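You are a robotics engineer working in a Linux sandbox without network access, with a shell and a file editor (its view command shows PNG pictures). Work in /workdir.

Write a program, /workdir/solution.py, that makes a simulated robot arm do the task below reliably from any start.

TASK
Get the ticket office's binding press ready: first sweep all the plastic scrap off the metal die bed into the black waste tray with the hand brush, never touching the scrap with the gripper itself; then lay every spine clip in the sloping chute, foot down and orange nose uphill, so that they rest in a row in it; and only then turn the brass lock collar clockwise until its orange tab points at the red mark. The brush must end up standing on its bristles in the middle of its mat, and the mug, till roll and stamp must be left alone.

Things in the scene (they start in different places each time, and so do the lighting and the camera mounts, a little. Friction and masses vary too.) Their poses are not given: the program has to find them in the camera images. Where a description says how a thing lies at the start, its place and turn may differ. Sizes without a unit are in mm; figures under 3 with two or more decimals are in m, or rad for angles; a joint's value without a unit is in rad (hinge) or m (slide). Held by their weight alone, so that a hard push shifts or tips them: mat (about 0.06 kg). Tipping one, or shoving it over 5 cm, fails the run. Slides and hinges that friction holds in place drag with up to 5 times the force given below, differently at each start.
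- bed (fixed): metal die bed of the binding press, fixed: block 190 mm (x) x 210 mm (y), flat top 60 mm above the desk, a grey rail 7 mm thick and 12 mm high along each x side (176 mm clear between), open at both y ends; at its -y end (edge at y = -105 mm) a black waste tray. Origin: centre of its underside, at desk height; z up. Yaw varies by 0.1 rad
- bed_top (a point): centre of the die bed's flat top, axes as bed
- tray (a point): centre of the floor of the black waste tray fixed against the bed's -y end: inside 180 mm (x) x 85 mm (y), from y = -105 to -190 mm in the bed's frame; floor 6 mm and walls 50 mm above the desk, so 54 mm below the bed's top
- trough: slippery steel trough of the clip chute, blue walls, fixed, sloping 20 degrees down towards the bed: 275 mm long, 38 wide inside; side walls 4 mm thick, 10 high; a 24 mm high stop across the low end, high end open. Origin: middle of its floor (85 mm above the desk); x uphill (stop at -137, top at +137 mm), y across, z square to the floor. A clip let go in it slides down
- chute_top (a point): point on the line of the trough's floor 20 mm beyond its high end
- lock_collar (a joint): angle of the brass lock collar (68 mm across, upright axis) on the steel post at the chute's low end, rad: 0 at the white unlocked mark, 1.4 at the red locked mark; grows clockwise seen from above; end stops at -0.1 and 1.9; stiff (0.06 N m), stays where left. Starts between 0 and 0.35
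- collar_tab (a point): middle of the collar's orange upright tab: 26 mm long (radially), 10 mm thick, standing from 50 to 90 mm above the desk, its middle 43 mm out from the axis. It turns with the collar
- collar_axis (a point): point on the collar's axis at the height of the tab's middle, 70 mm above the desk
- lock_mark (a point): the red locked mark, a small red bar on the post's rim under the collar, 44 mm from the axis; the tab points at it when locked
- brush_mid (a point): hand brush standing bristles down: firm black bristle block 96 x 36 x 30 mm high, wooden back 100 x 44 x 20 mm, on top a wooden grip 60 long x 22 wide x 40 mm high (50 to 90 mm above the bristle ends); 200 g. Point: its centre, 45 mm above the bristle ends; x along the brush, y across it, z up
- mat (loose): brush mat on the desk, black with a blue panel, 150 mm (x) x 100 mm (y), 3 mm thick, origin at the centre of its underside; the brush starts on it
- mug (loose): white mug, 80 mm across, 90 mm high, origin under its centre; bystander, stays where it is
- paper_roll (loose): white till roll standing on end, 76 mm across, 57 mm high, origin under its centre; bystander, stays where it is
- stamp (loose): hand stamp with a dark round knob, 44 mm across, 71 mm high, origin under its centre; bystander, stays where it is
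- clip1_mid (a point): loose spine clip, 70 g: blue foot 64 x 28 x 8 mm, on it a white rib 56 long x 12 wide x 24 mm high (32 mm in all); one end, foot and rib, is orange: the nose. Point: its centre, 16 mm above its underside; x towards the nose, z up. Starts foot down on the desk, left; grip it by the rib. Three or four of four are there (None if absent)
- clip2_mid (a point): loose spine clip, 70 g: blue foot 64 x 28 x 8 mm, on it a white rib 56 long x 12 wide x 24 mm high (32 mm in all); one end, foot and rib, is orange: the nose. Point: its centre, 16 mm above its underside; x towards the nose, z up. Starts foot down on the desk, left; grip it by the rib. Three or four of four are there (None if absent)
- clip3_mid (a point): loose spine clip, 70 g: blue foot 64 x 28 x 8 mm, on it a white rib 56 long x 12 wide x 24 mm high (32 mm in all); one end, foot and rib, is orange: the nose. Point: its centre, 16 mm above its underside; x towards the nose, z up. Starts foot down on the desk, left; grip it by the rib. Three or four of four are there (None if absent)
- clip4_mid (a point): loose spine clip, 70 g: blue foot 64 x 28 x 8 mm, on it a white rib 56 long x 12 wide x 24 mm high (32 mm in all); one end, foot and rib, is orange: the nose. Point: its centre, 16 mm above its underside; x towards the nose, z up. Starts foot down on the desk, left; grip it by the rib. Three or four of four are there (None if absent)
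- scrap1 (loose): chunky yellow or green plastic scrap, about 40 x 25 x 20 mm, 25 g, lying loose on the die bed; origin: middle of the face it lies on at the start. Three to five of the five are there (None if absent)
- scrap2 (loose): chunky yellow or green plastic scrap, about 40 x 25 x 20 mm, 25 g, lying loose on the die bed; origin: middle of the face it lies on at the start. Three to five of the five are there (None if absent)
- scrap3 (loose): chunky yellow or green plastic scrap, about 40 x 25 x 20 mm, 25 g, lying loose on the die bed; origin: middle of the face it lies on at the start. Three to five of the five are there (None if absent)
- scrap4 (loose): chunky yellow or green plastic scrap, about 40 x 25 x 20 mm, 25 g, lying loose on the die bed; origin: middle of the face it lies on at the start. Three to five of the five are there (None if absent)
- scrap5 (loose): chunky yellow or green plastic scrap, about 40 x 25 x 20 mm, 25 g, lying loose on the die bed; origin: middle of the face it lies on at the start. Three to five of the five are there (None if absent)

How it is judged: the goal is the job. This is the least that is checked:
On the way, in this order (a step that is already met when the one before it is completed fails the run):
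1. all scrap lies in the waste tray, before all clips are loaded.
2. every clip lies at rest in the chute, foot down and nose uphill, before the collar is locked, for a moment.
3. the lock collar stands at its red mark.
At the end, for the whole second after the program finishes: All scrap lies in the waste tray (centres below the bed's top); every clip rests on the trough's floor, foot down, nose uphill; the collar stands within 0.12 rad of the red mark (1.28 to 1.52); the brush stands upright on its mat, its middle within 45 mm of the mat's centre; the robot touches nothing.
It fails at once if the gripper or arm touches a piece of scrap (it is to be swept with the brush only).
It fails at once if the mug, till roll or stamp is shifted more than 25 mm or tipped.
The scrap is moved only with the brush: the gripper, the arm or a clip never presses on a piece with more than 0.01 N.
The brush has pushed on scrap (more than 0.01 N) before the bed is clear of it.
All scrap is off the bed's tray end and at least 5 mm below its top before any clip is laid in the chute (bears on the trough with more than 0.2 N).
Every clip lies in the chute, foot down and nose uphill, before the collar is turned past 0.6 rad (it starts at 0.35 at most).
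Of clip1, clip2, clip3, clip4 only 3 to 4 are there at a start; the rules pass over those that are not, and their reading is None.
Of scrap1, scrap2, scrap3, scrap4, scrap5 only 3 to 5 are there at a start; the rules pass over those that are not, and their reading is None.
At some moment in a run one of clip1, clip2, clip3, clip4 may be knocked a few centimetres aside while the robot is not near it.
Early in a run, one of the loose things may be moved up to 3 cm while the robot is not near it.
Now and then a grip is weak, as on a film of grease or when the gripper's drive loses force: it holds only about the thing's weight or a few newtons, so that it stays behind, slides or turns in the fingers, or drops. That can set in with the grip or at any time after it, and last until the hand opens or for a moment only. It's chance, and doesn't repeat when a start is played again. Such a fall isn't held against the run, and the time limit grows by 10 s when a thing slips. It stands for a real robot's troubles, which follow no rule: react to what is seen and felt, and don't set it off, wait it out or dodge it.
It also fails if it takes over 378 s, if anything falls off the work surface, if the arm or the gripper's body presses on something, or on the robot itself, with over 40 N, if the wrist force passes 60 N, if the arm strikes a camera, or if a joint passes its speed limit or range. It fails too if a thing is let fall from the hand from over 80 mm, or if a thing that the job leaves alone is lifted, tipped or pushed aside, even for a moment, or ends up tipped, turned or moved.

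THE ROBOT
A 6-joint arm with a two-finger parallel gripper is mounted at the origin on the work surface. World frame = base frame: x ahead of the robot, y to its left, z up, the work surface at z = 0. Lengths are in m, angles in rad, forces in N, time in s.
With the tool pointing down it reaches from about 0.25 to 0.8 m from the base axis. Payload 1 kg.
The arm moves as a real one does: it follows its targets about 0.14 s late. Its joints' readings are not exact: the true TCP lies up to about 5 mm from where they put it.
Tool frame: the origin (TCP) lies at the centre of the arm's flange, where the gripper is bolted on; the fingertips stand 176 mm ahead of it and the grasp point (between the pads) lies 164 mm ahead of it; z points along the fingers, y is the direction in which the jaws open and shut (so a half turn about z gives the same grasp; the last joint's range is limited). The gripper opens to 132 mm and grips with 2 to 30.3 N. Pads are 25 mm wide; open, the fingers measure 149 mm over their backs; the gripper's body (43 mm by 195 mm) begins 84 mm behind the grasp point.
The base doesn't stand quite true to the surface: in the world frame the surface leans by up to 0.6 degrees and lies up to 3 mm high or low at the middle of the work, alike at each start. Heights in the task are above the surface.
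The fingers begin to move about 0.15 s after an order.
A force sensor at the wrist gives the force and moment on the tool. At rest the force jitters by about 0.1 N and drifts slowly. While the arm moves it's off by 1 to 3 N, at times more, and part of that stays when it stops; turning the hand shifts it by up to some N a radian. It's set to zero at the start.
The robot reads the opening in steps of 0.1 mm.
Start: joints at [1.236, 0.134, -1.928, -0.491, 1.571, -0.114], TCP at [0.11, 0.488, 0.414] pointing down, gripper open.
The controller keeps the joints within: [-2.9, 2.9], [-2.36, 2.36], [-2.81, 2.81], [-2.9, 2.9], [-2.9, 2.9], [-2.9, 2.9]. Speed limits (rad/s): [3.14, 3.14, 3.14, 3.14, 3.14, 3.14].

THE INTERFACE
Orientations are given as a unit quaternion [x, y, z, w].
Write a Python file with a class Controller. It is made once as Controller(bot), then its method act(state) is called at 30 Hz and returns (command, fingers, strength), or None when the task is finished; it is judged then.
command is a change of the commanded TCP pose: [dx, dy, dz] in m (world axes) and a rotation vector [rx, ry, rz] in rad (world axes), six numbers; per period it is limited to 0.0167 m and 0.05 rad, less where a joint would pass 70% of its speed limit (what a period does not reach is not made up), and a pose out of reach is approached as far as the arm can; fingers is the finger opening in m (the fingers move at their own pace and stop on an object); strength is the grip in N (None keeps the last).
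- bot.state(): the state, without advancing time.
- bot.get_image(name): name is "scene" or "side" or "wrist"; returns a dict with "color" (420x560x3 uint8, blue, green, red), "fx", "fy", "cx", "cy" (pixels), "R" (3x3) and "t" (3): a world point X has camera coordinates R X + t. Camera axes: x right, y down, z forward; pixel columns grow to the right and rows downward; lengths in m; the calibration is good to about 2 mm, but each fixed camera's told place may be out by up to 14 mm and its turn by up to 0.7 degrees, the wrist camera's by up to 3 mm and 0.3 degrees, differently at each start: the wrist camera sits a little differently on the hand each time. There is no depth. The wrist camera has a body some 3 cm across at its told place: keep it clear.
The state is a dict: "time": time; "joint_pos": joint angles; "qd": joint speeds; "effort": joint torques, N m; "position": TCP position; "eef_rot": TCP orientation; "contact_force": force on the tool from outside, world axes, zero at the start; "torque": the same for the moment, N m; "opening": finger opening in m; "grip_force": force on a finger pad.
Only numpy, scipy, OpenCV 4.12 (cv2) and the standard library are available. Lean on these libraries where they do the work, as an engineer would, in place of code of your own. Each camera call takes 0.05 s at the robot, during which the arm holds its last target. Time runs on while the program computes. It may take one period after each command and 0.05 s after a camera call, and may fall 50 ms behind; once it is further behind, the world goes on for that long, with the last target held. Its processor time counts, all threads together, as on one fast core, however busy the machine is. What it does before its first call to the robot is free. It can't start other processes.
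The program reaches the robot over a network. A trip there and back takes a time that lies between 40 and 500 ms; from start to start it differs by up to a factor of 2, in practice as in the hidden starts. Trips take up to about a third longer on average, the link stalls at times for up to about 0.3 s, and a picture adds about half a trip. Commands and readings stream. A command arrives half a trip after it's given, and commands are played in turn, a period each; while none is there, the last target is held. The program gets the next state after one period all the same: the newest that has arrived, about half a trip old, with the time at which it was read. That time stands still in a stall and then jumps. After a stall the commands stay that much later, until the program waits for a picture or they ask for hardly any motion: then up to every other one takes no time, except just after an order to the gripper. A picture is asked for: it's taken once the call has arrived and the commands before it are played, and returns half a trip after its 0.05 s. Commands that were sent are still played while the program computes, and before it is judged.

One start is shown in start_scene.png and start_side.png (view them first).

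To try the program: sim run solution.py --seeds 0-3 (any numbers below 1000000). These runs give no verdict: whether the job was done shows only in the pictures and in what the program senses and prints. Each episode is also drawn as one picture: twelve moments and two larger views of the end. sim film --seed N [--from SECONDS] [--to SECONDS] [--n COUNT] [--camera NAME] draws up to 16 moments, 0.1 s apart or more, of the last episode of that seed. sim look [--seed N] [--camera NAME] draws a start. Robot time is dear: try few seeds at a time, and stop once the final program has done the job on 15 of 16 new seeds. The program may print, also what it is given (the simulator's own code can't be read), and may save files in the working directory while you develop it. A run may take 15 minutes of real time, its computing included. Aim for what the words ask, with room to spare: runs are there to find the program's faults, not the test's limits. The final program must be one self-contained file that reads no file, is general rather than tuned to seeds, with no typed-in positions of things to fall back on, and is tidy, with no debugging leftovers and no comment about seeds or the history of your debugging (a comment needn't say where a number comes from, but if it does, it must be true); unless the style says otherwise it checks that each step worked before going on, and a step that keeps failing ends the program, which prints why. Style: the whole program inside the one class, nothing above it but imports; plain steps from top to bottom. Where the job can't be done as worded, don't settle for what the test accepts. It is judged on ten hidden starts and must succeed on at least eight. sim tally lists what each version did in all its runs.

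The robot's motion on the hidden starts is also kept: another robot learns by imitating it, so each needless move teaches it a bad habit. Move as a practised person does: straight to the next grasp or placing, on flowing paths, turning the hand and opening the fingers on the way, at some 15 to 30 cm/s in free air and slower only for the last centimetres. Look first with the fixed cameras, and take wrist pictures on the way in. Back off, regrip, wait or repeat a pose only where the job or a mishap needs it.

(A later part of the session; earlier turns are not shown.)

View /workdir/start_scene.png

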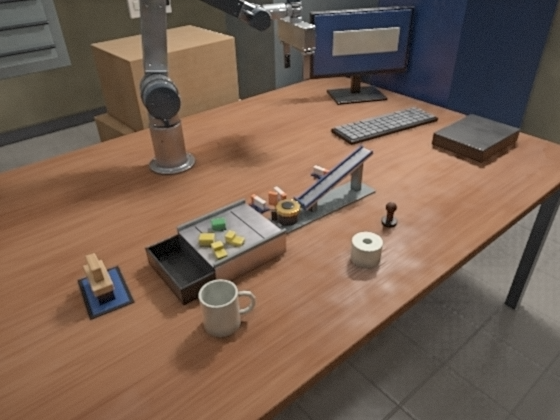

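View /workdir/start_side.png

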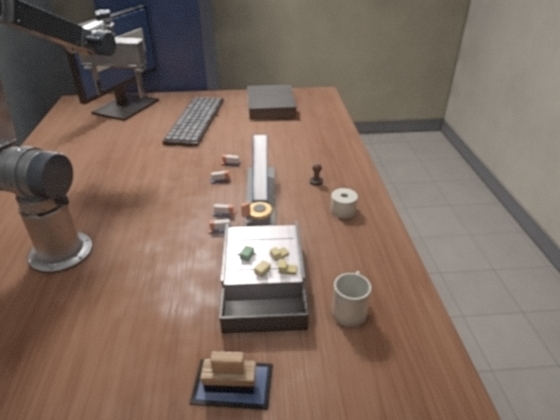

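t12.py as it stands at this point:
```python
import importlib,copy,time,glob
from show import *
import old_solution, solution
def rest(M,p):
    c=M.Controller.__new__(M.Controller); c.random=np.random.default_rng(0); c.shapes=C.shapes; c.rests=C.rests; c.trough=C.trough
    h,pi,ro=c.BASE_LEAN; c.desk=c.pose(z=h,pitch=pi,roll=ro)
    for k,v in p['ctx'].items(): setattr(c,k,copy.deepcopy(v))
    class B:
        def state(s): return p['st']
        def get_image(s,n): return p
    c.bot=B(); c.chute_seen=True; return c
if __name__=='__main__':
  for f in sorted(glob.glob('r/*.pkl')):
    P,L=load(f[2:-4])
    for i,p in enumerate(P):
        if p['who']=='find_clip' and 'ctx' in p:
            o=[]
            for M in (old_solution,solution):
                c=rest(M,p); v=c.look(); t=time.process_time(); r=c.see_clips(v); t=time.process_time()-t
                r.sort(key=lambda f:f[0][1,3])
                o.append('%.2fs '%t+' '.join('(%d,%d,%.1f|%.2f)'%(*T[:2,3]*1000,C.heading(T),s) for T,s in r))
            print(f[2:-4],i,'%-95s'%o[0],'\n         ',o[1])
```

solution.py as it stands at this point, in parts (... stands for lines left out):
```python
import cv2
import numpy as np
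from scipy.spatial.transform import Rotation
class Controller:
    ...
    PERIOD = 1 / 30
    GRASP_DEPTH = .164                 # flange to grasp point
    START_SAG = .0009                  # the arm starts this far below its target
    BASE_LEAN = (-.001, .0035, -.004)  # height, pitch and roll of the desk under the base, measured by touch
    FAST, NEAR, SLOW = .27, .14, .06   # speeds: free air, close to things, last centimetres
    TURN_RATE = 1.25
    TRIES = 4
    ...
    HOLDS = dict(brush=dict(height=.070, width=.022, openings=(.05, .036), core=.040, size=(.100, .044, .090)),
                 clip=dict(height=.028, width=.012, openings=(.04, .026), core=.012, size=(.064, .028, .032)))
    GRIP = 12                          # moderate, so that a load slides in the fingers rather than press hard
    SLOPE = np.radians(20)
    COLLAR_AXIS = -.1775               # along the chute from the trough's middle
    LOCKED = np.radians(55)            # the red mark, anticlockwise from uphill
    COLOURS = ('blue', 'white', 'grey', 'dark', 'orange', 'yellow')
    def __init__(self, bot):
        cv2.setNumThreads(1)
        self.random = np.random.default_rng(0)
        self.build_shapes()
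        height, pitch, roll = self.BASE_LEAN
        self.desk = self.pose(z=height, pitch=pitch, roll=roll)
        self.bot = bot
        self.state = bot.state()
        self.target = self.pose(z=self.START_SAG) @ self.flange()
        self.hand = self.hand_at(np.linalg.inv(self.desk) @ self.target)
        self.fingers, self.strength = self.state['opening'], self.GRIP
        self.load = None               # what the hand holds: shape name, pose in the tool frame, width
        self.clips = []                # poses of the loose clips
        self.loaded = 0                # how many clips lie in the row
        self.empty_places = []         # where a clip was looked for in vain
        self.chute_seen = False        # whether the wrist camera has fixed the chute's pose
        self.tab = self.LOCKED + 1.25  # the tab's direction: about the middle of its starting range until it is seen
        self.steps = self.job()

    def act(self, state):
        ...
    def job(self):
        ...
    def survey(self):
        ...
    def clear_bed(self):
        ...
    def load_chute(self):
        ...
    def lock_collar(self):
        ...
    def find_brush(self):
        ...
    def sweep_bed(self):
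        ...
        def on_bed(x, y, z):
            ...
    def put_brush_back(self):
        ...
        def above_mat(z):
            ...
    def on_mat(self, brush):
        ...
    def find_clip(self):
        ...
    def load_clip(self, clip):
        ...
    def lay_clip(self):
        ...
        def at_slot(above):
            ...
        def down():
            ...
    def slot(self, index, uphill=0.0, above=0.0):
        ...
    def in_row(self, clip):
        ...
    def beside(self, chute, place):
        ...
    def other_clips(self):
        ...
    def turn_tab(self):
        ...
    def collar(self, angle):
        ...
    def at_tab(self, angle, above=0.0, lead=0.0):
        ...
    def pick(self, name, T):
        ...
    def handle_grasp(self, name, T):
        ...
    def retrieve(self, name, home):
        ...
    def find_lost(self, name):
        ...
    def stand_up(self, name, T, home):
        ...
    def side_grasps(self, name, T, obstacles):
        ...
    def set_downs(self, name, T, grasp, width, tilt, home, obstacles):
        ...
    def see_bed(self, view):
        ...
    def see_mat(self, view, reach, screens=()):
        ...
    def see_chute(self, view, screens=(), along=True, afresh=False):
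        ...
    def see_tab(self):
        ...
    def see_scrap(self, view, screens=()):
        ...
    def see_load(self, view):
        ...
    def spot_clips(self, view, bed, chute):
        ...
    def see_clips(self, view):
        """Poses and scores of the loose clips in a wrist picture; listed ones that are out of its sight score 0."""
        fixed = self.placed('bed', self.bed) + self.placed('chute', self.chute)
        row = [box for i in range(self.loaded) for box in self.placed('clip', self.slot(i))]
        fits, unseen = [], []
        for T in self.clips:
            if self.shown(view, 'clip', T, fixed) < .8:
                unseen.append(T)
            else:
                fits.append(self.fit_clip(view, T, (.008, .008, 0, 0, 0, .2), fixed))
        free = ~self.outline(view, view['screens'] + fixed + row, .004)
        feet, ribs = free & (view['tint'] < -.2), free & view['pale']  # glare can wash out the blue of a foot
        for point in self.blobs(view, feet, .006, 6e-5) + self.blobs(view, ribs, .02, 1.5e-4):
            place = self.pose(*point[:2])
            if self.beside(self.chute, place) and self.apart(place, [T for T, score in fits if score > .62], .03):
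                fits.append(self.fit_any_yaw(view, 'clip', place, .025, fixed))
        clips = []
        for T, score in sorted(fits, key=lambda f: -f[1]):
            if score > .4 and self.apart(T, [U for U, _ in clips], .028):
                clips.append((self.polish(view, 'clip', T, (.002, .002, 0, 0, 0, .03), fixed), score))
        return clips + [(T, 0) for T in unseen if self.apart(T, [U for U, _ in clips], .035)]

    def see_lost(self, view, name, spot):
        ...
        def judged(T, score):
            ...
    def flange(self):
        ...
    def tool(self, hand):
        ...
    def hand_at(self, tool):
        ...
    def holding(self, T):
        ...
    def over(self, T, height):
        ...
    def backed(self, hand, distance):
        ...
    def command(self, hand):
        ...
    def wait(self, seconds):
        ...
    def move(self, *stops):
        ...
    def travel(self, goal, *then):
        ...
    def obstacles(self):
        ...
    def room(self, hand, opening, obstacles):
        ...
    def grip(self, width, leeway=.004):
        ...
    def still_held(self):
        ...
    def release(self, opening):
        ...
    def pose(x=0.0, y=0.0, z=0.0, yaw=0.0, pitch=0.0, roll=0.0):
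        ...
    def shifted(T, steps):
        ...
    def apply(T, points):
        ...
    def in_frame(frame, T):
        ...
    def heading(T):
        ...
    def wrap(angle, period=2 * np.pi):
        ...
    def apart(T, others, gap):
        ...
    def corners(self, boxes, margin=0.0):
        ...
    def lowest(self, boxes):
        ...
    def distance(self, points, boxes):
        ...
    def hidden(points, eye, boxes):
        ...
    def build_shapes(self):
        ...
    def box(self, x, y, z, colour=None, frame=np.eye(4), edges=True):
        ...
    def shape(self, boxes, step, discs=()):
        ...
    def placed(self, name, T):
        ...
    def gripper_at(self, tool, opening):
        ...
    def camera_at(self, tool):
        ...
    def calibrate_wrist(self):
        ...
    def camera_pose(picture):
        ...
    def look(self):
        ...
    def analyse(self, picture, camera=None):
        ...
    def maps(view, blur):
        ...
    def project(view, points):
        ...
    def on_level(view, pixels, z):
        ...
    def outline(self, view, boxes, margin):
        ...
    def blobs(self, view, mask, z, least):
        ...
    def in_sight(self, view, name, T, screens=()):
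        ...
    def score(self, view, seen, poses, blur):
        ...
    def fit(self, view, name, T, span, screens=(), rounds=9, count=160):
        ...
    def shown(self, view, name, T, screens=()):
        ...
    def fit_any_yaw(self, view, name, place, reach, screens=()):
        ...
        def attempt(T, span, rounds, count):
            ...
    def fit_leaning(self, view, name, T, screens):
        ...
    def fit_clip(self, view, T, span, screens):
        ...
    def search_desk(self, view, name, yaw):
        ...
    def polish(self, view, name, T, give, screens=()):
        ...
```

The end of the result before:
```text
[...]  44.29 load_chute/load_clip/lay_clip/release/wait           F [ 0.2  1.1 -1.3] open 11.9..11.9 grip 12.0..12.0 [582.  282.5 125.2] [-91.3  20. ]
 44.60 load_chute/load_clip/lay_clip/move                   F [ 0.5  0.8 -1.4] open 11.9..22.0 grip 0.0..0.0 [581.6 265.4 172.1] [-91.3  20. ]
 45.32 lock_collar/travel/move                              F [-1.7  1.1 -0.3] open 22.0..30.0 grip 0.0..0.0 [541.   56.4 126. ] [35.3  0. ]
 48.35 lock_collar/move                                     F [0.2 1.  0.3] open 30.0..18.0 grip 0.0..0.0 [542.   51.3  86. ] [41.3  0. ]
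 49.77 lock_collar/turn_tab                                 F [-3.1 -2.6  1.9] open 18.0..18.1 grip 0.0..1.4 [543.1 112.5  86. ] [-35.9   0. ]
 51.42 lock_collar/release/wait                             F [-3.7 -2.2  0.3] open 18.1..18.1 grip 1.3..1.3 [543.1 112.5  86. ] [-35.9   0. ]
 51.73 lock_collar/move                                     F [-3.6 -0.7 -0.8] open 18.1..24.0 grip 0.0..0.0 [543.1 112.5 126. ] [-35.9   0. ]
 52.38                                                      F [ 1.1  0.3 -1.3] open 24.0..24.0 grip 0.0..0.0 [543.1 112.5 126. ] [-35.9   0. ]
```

```bash
cd /workdir && python3 show.py 1.1637 f 0 1 4 7 9 10; sim film --seed 202 --from 31 --to 40 --n 12 --camera wrist;  sim film --seed 201 --from 43 --to 53 --n 12 --camera wrist
```

View /workdir/z.png

```text
0 0.3 side job bed 562.1 -87.0 0.0 -0.06 s0.69 | chute 590.0 278.7 0.0 1.57 s0.48 | mat 473.1 -378.0 0.0 -0.19 s0.60 | clip 437.8 111.7 0.0 -2.57 s0.51 | clip 374.8 391.1 0.0 -0.10 s0.49
1 0.7 scene job bed 557.8 -102.1 0.0 -0.06 s0.60 | chute 585.3 258.7 0.0 1.55 s0.57 | mat 527.9 -245.5 0.0 -0.06 s0.42 | clip 453.7 95.2 0.0 0.38 s0.49 | clip 438.5 155.9 0.0 -3.11 s0.46 | clip 376.4 356.3 0.0 -0.22 s0.48
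4 10.0 wrist sweep_bed brush 577.7 -43.1 93.3 -0.07 s0.55 | brush 576.8 -43.1 89.2 -0.07 s0.51 | bed 554.3 -100.7 0.0 -0.06 s0.70 | chute 578.2 260.1 0.0 1.55 s0.75
7 22.3 wrist find_clip clip 439.3 151.0 0.0 -3.06 s0.33 | clip 431.0 88.3 0.0 -2.67 s0.73
9 29.2 wrist lay_clip clip 577.9 161.6 49.2 1.53 s0.73 | chute 580.9 259.9 0.0 1.55 s0.73
10 31.5 wrist find_clip clip 366.2 359.5 0.0 -0.16 s0.71
picture: /workdir/pics/part_3_202.png
picture: /workdir/pics/part_4_201.png
```

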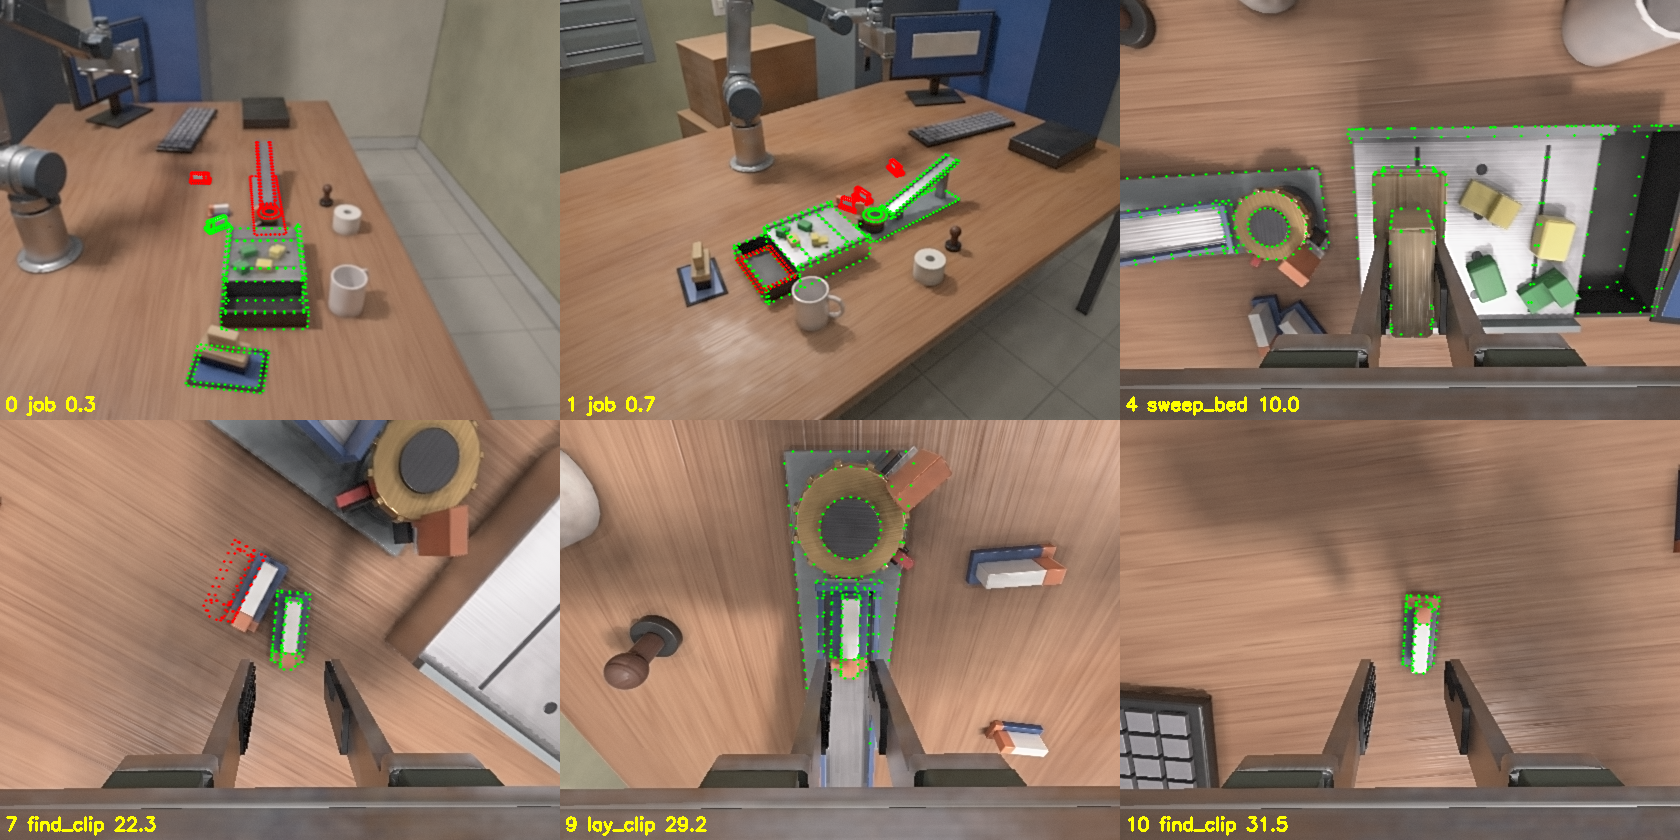

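View /workdir/pics/part_3_202.png

View /workdir/pics/part_4_201.png

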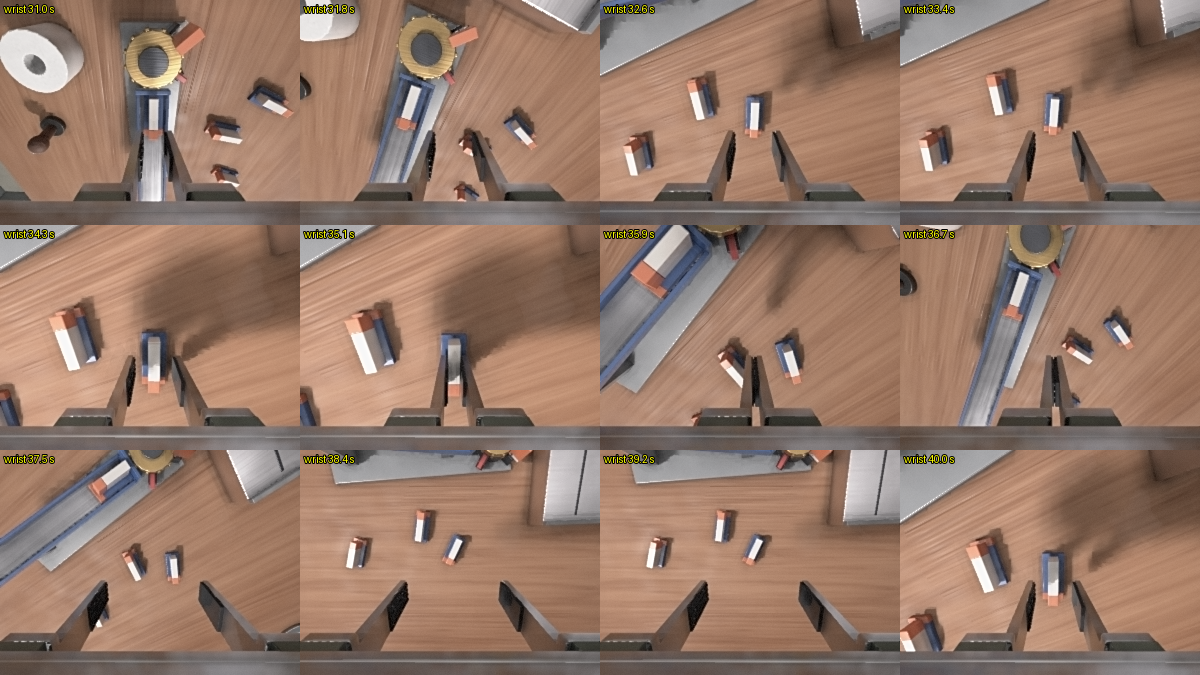

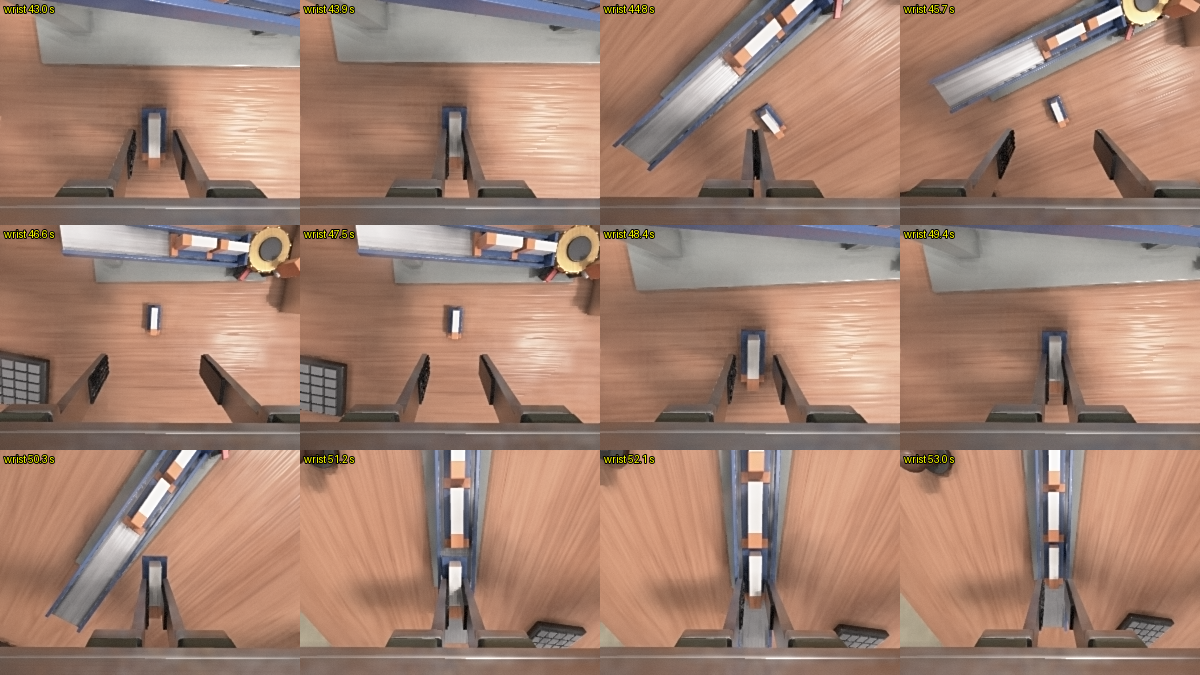

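```bash
cd /workdir && cp solution.py old_solution.py && python3 - <<'E'
s=open('solution.py').read()
a=s.index("        free = ~self.outline(view, view['screens'] + fixed + row, .004)")
b=s.index("        clips = []\n        for T, score in sorted")
s=s[:a]+"""        free, tried = ~self.outline(view, view['screens'] + fixed + row, .004), []
        for _ in range(3):  # clips that touch in the picture come apart once one of them is fitted
            free &= ~self.outline(view, [b for T, score in fits if score > .55 for b in self.placed('clip', T)], .004)
            feet, ribs = free & (view['tint'] < -.2), free & view['pale']  # glare can wash out the blue of a foot
            for point in self.blobs(view, feet, .006, 6e-5) + self.blobs(view, ribs, .02, 1.5e-4):
                place, known = self.pose(*point[:2]), [T for T, score in fits if score > .55]
                if self.beside(self.chute, place) and self.apart(place, known, .022) and self.apart(place, tried, .004):
                    tried.append(place)
                    fits.append(self.fit_any_yaw(view, 'clip', place, .025, fixed))
"""+s[b:]
s=s.replace("self.apart(T, [U for U, _ in clips], .028)","self.apart(T, [U for U, _ in clips], .024)")
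open('solution.py','w').write(s)
E
awk 'length>120' solution.py; OMP_NUM_THREADS=1 python3 t12.py
```

```text
1.1617 7 0.23s (419,54,0.0|0.66) (426,137,0.1|0.68) (422,240,-2.8|0.74) (421,439,3.1|0.00)               
          0.20s (419,54,0.0|0.66) (426,137,0.1|0.68) (422,240,-2.8|0.74) (421,439,3.1|0.00)
1.1617 10 0.18s (426,137,0.1|0.66) (422,240,-2.8|0.71) (421,439,3.1|0.00)                                 
          0.19s (426,137,0.1|0.66) (422,240,-2.8|0.71) (421,439,3.1|0.00)
1.1617 12 0.18s (423,240,-2.8|0.64) (424,429,3.0|0.63)                                                    
          0.18s (423,240,-2.8|0.64) (424,429,3.0|0.63)
1.1617 14 0.15s (424,428,3.1|0.65)                                                                        
          0.17s (424,428,3.1|0.65)
1.1637 7 0.18s (442,129,-3.1|0.72) (362,372,-0.1|0.00)                                                   
          0.30s (431,88,-2.7|0.73) (442,129,-3.1|0.72) (362,372,-0.1|0.00)
1.1637 10 0.15s (366,360,-0.2|0.72)                                                                       
          0.15s (366,360,-0.2|0.72)
1.1637 13 0.15s (442,128,-3.1|0.71)                                                                       
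          0.16s (442,128,-3.1|0.71)
1.1688 7 0.49s (488,82,-0.5|0.61) (481,180,0.3|0.49) (398,241,2.7|0.00) (426,407,-2.8|0.00)              
          0.40s (488,82,-0.5|0.61) (481,180,0.3|0.49) (398,241,2.7|0.00) (426,407,-2.8|0.00)
1.1688 10 0.57s (481,179,0.3|0.63) (405,240,2.7|0.60) (437,401,-2.8|0.00)                                 
          0.39s (481,179,0.3|0.63) (405,240,2.7|0.60) (437,401,-2.8|0.00)
1.1688 12 0.39s (469,265,2.7|0.57) (436,416,3.0|0.61)                                                     
          0.29s (469,265,2.7|0.57) (436,416,3.0|0.61)
1.1688 13 0.27s (469,265,2.7|0.62) (436,416,3.0|0.47)                                                     
          0.28s (469,265,2.7|0.62) (436,416,3.0|0.47)
1.1688 15 0.26s (436,416,3.0|0.59)                                                                        
          0.17s (436,416,3.0|0.59)
1.1751 7 0.77s (461,84,-3.0|0.65) (464,172,3.0|0.59) (392,221,0.3|0.57)                                  
          0.43s (461,84,-3.0|0.65) (464,172,3.0|0.59) (392,221,0.3|0.57)
1.1751 10 0.24s (463,172,3.0|0.65)                                                                        
          0.22s (463,172,3.0|0.65)
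1.1751 13 0.16s (391,220,0.3|0.63)                                                                        
          0.14s (391,220,0.3|0.63)
1.1768 9 0.33s (420,100,2.7|0.70) (421,195,-2.7|0.71) (481,281,0.4|0.74)                                 
          0.27s (420,100,2.7|0.70) (421,195,-2.7|0.71) (481,281,0.4|0.74)
1.1768 12 0.29s (421,193,-2.7|0.68) (481,280,0.4|0.74) (464,399,-0.2|0.77)                                
          0.31s (421,193,-2.7|0.68) (481,280,0.4|0.74) (464,399,-0.2|0.77)
1.1768 16 0.16s (481,280,0.4|0.70) (465,399,-0.2|0.74)                                                    
          0.19s (481,280,0.4|0.70) (465,399,-0.2|0.74)
1.1768 18 0.16s (465,400,-0.2|0.69)                                                                       
          0.16s (465,400,-0.2|0.69)
1.1787 10 0.32s (472,107,0.0|0.66) (472,230,-2.9|0.65) (370,356,0.0|0.00) (444,359,0.0|0.45)              
          0.26s (472,107,0.0|0.66) (472,230,-2.9|0.65) (370,356,0.0|0.00) (444,359,0.0|0.45)
1.1787 13 0.18s (472,230,-2.9|0.70) (445,358,0.0|0.73)                                                    
          0.18s (472,230,-2.9|0.70) (445,358,0.0|0.73)
1.1787 17 0.12s (445,358,0.0|0.71)                                                                        
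          0.13s (445,358,0.0|0.71)
1.1789 7 0.33s (441,23,-0.2|0.69) (416,256,-0.4|0.55) (392,384,0.0|0.00)                                 
          0.37s (441,23,-0.2|0.69) (416,256,-0.4|0.55) (392,384,0.0|0.00)
1.1789 10 0.17s (405,261,2.7|0.71) (391,386,0.0|0.75)                                                     
          0.18s (405,261,2.7|0.71) (391,386,0.0|0.75)
1.1789 12 0.14s (392,386,0.1|0.72)                                                                        
          0.14s (392,386,0.1|0.72)
1.1802 7 0.81s (413,111,-3.1|0.67) (471,228,-2.9|0.59) (454,299,-0.3|0.58) (434,369,0.4|0.00)            
          0.39s (413,111,-3.1|0.67) (471,228,-2.9|0.59) (454,299,-0.3|0.58) (434,369,0.4|0.00)
1.1802 11 0.34s (473,226,-2.9|0.68) (456,298,-0.3|0.64) (439,372,0.4|0.67)                                
          0.34s (473,226,-2.9|0.68) (456,298,-0.3|0.64) (439,372,0.4|0.67)
1.1814 7 0.20s (403,124,0.3|0.75) (395,198,0.3|0.75) (410,292,-2.9|0.69)                                 
          0.22s (403,124,0.3|0.75) (395,198,0.3|0.75) (410,292,-2.9|0.69)
1.1814 10 0.06s (395,198,0.3|0.75) (410,292,-2.9|0.70)                                                    
          0.08s (395,198,0.3|0.75) (410,292,-2.9|0.70)
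1.1814 12 0.04s (410,292,-2.9|0.70)                                                                       
          0.05s (410,292,-2.9|0.70)
1.1849 7 0.23s (455,60,-0.3|0.70) (490,232,-2.9|0.70) (372,233,0.5|0.00) (377,387,-2.7|0.00)             
          0.23s (455,60,-0.3|0.70) (490,232,-2.9|0.70) (372,233,0.5|0.00) (377,387,-2.7|0.00)
1.1849 10 0.36s (491,231,-2.9|0.65) (392,287,0.4|0.65) (386,387,3.0|0.72)                                 
          0.30s (491,231,-2.9|0.65) (392,287,0.4|0.65) (386,387,3.0|0.72)
1.1849 12 0.07s (491,231,-2.9|0.67) (385,387,3.0|0.69)                                                    
          0.07s (491,231,-2.9|0.67) (385,387,3.0|0.69)
1.1849 14 0.05s (386,387,3.0|0.67)                                                                        
          0.06s (386,387,3.0|0.67)
1.1907 7 0.30s (424,23,-0.2|0.74) (463,123,-2.9|0.76) (443,229,-0.2|0.72) (396,246,-0.1|0.00)            
          0.30s (424,23,-0.2|0.74) (463,123,-2.9|0.76) (443,229,-0.2|0.72) (396,246,-0.1|0.00)
1.1907 12 0.17s (463,122,-2.9|0.70) (444,227,-0.2|0.70)                                                   
          0.22s (463,122,-2.9|0.70) (444,227,-0.2|0.70)
1.1907 15 0.16s (444,227,-0.2|0.71)                                                                       
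          0.15s (444,227,-0.2|0.71)
1.1918 7 0.45s (453,133,3.1|0.69) (374,203,-0.0|0.61) (409,279,-0.2|0.70)                                
          0.36s (453,133,3.1|0.69) (375,203,-0.0|0.58) (409,279,-0.2|0.70)
1.1918 10 0.17s (375,202,-0.0|0.68) (409,279,-0.2|0.69)                                                   
          0.20s (375,202,-0.0|0.68) (409,279,-0.2|0.69)
1.1918 12 0.15s (409,279,-0.2|0.72)                                                                       
          0.17s (409,279,-0.2|0.72)
1.1924 8 0.41s (405,191,-3.0|0.67) (413,302,-2.9|0.64) (419,417,0.4|0.67)                                
          0.29s (405,191,-3.0|0.67) (413,302,-2.8|0.56) (419,417,0.4|0.67)
1.1924 11 0.41s (414,301,-2.9|0.71) (420,418,0.4|0.69)                                                    
          0.39s (414,301,-2.9|0.71) (420,418,0.4|0.69)
1.1924 15 0.15s (414,302,-2.9|0.69)                                                                       
          0.14s (414,302,-2.9|0.69)
1.1985 7 0.33s (413,182,-0.1|0.72) (419,266,2.7|0.73) (479,392,2.8|0.78)                                 
          0.32s (413,182,-0.1|0.72) (419,266,2.7|0.73) (479,392,2.8|0.78)
1.1985 10 0.27s (371,239,2.7|0.55) (479,393,2.8|0.77)                                                     
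          0.29s (371,239,2.7|0.55) (479,393,2.8|0.77)
1.1985 11 0.19s (371,238,2.7|0.79) (481,393,2.8|0.75)                                                     
          0.20s (371,238,2.7|0.79) (481,393,2.8|0.75)
1.1985 13 0.05s (371,240,2.7|0.74)                                                                        
          0.06s (371,240,2.7|0.74)
1.2130 7 0.66s (428,127,2.7|0.72) (419,279,2.7|0.70) (464,307,-0.2|0.75) (426,393,0.5|0.50)              
          0.77s (428,127,2.7|0.72) (419,279,2.7|0.70) (464,307,-0.2|0.75) (426,393,0.5|0.50)
1.2130 14 0.21s (420,279,2.7|0.73) (464,307,-0.1|0.75) (425,394,0.5|0.78)                                 
          0.21s (420,279,2.7|0.73) (464,307,-0.1|0.75) (425,394,0.5|0.78)
1.2130 17 0.18s (464,307,-0.1|0.72) (426,394,0.5|0.76)                                                    
          0.20s (464,307,-0.1|0.72) (426,394,0.5|0.76)
1.2130 20 0.14s (426,394,0.5|0.74)                                                                        
          0.16s (426,394,0.5|0.74)
1.2145 7 0.34s (424,137,-2.9|0.72) (380,244,0.2|0.73) (401,316,0.1|0.73)                                 
          0.35s (424,137,-2.9|0.72) (380,244,0.2|0.73) (401,316,0.1|0.73)
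1.2145 10 0.19s (381,243,0.2|0.71) (402,316,0.1|0.70)                                                     
          0.20s (381,243,0.2|0.71) (402,316,0.1|0.70)
1.2145 12 0.17s (403,316,0.1|0.72)                                                                        
          0.15s (403,316,0.1|0.72)
1.2286 7 0.30s (412,102,3.0|0.68) (444,262,0.2|0.77) (423,444,0.5|0.00)                                  
          0.31s (412,102,3.0|0.68) (444,262,0.2|0.77) (423,444,0.5|0.00)
1.2314 7 0.47s (448,83,-2.9|0.68) (472,160,-0.1|0.71) (425,279,0.2|0.80) (383,362,-2.7|0.00)             
          0.47s (448,83,-2.9|0.68) (472,160,-0.1|0.71) (425,279,0.2|0.80) (383,362,-2.7|0.00)
1.2314 10 0.08s (472,160,-0.1|0.68) (426,279,0.2|0.73) (383,362,-2.7|0.00)                                
          0.09s (472,160,-0.1|0.68) (426,279,0.2|0.73) (383,362,-2.7|0.00)
1.2314 12 0.22s (426,278,0.2|0.69) (386,351,-2.9|0.70)                                                    
          0.09s (426,278,0.2|0.69) (385,352,-2.8|0.56)
1.2314 14 0.05s (386,351,-2.9|0.66)                                                                       
          0.06s (386,351,-2.9|0.66)
```

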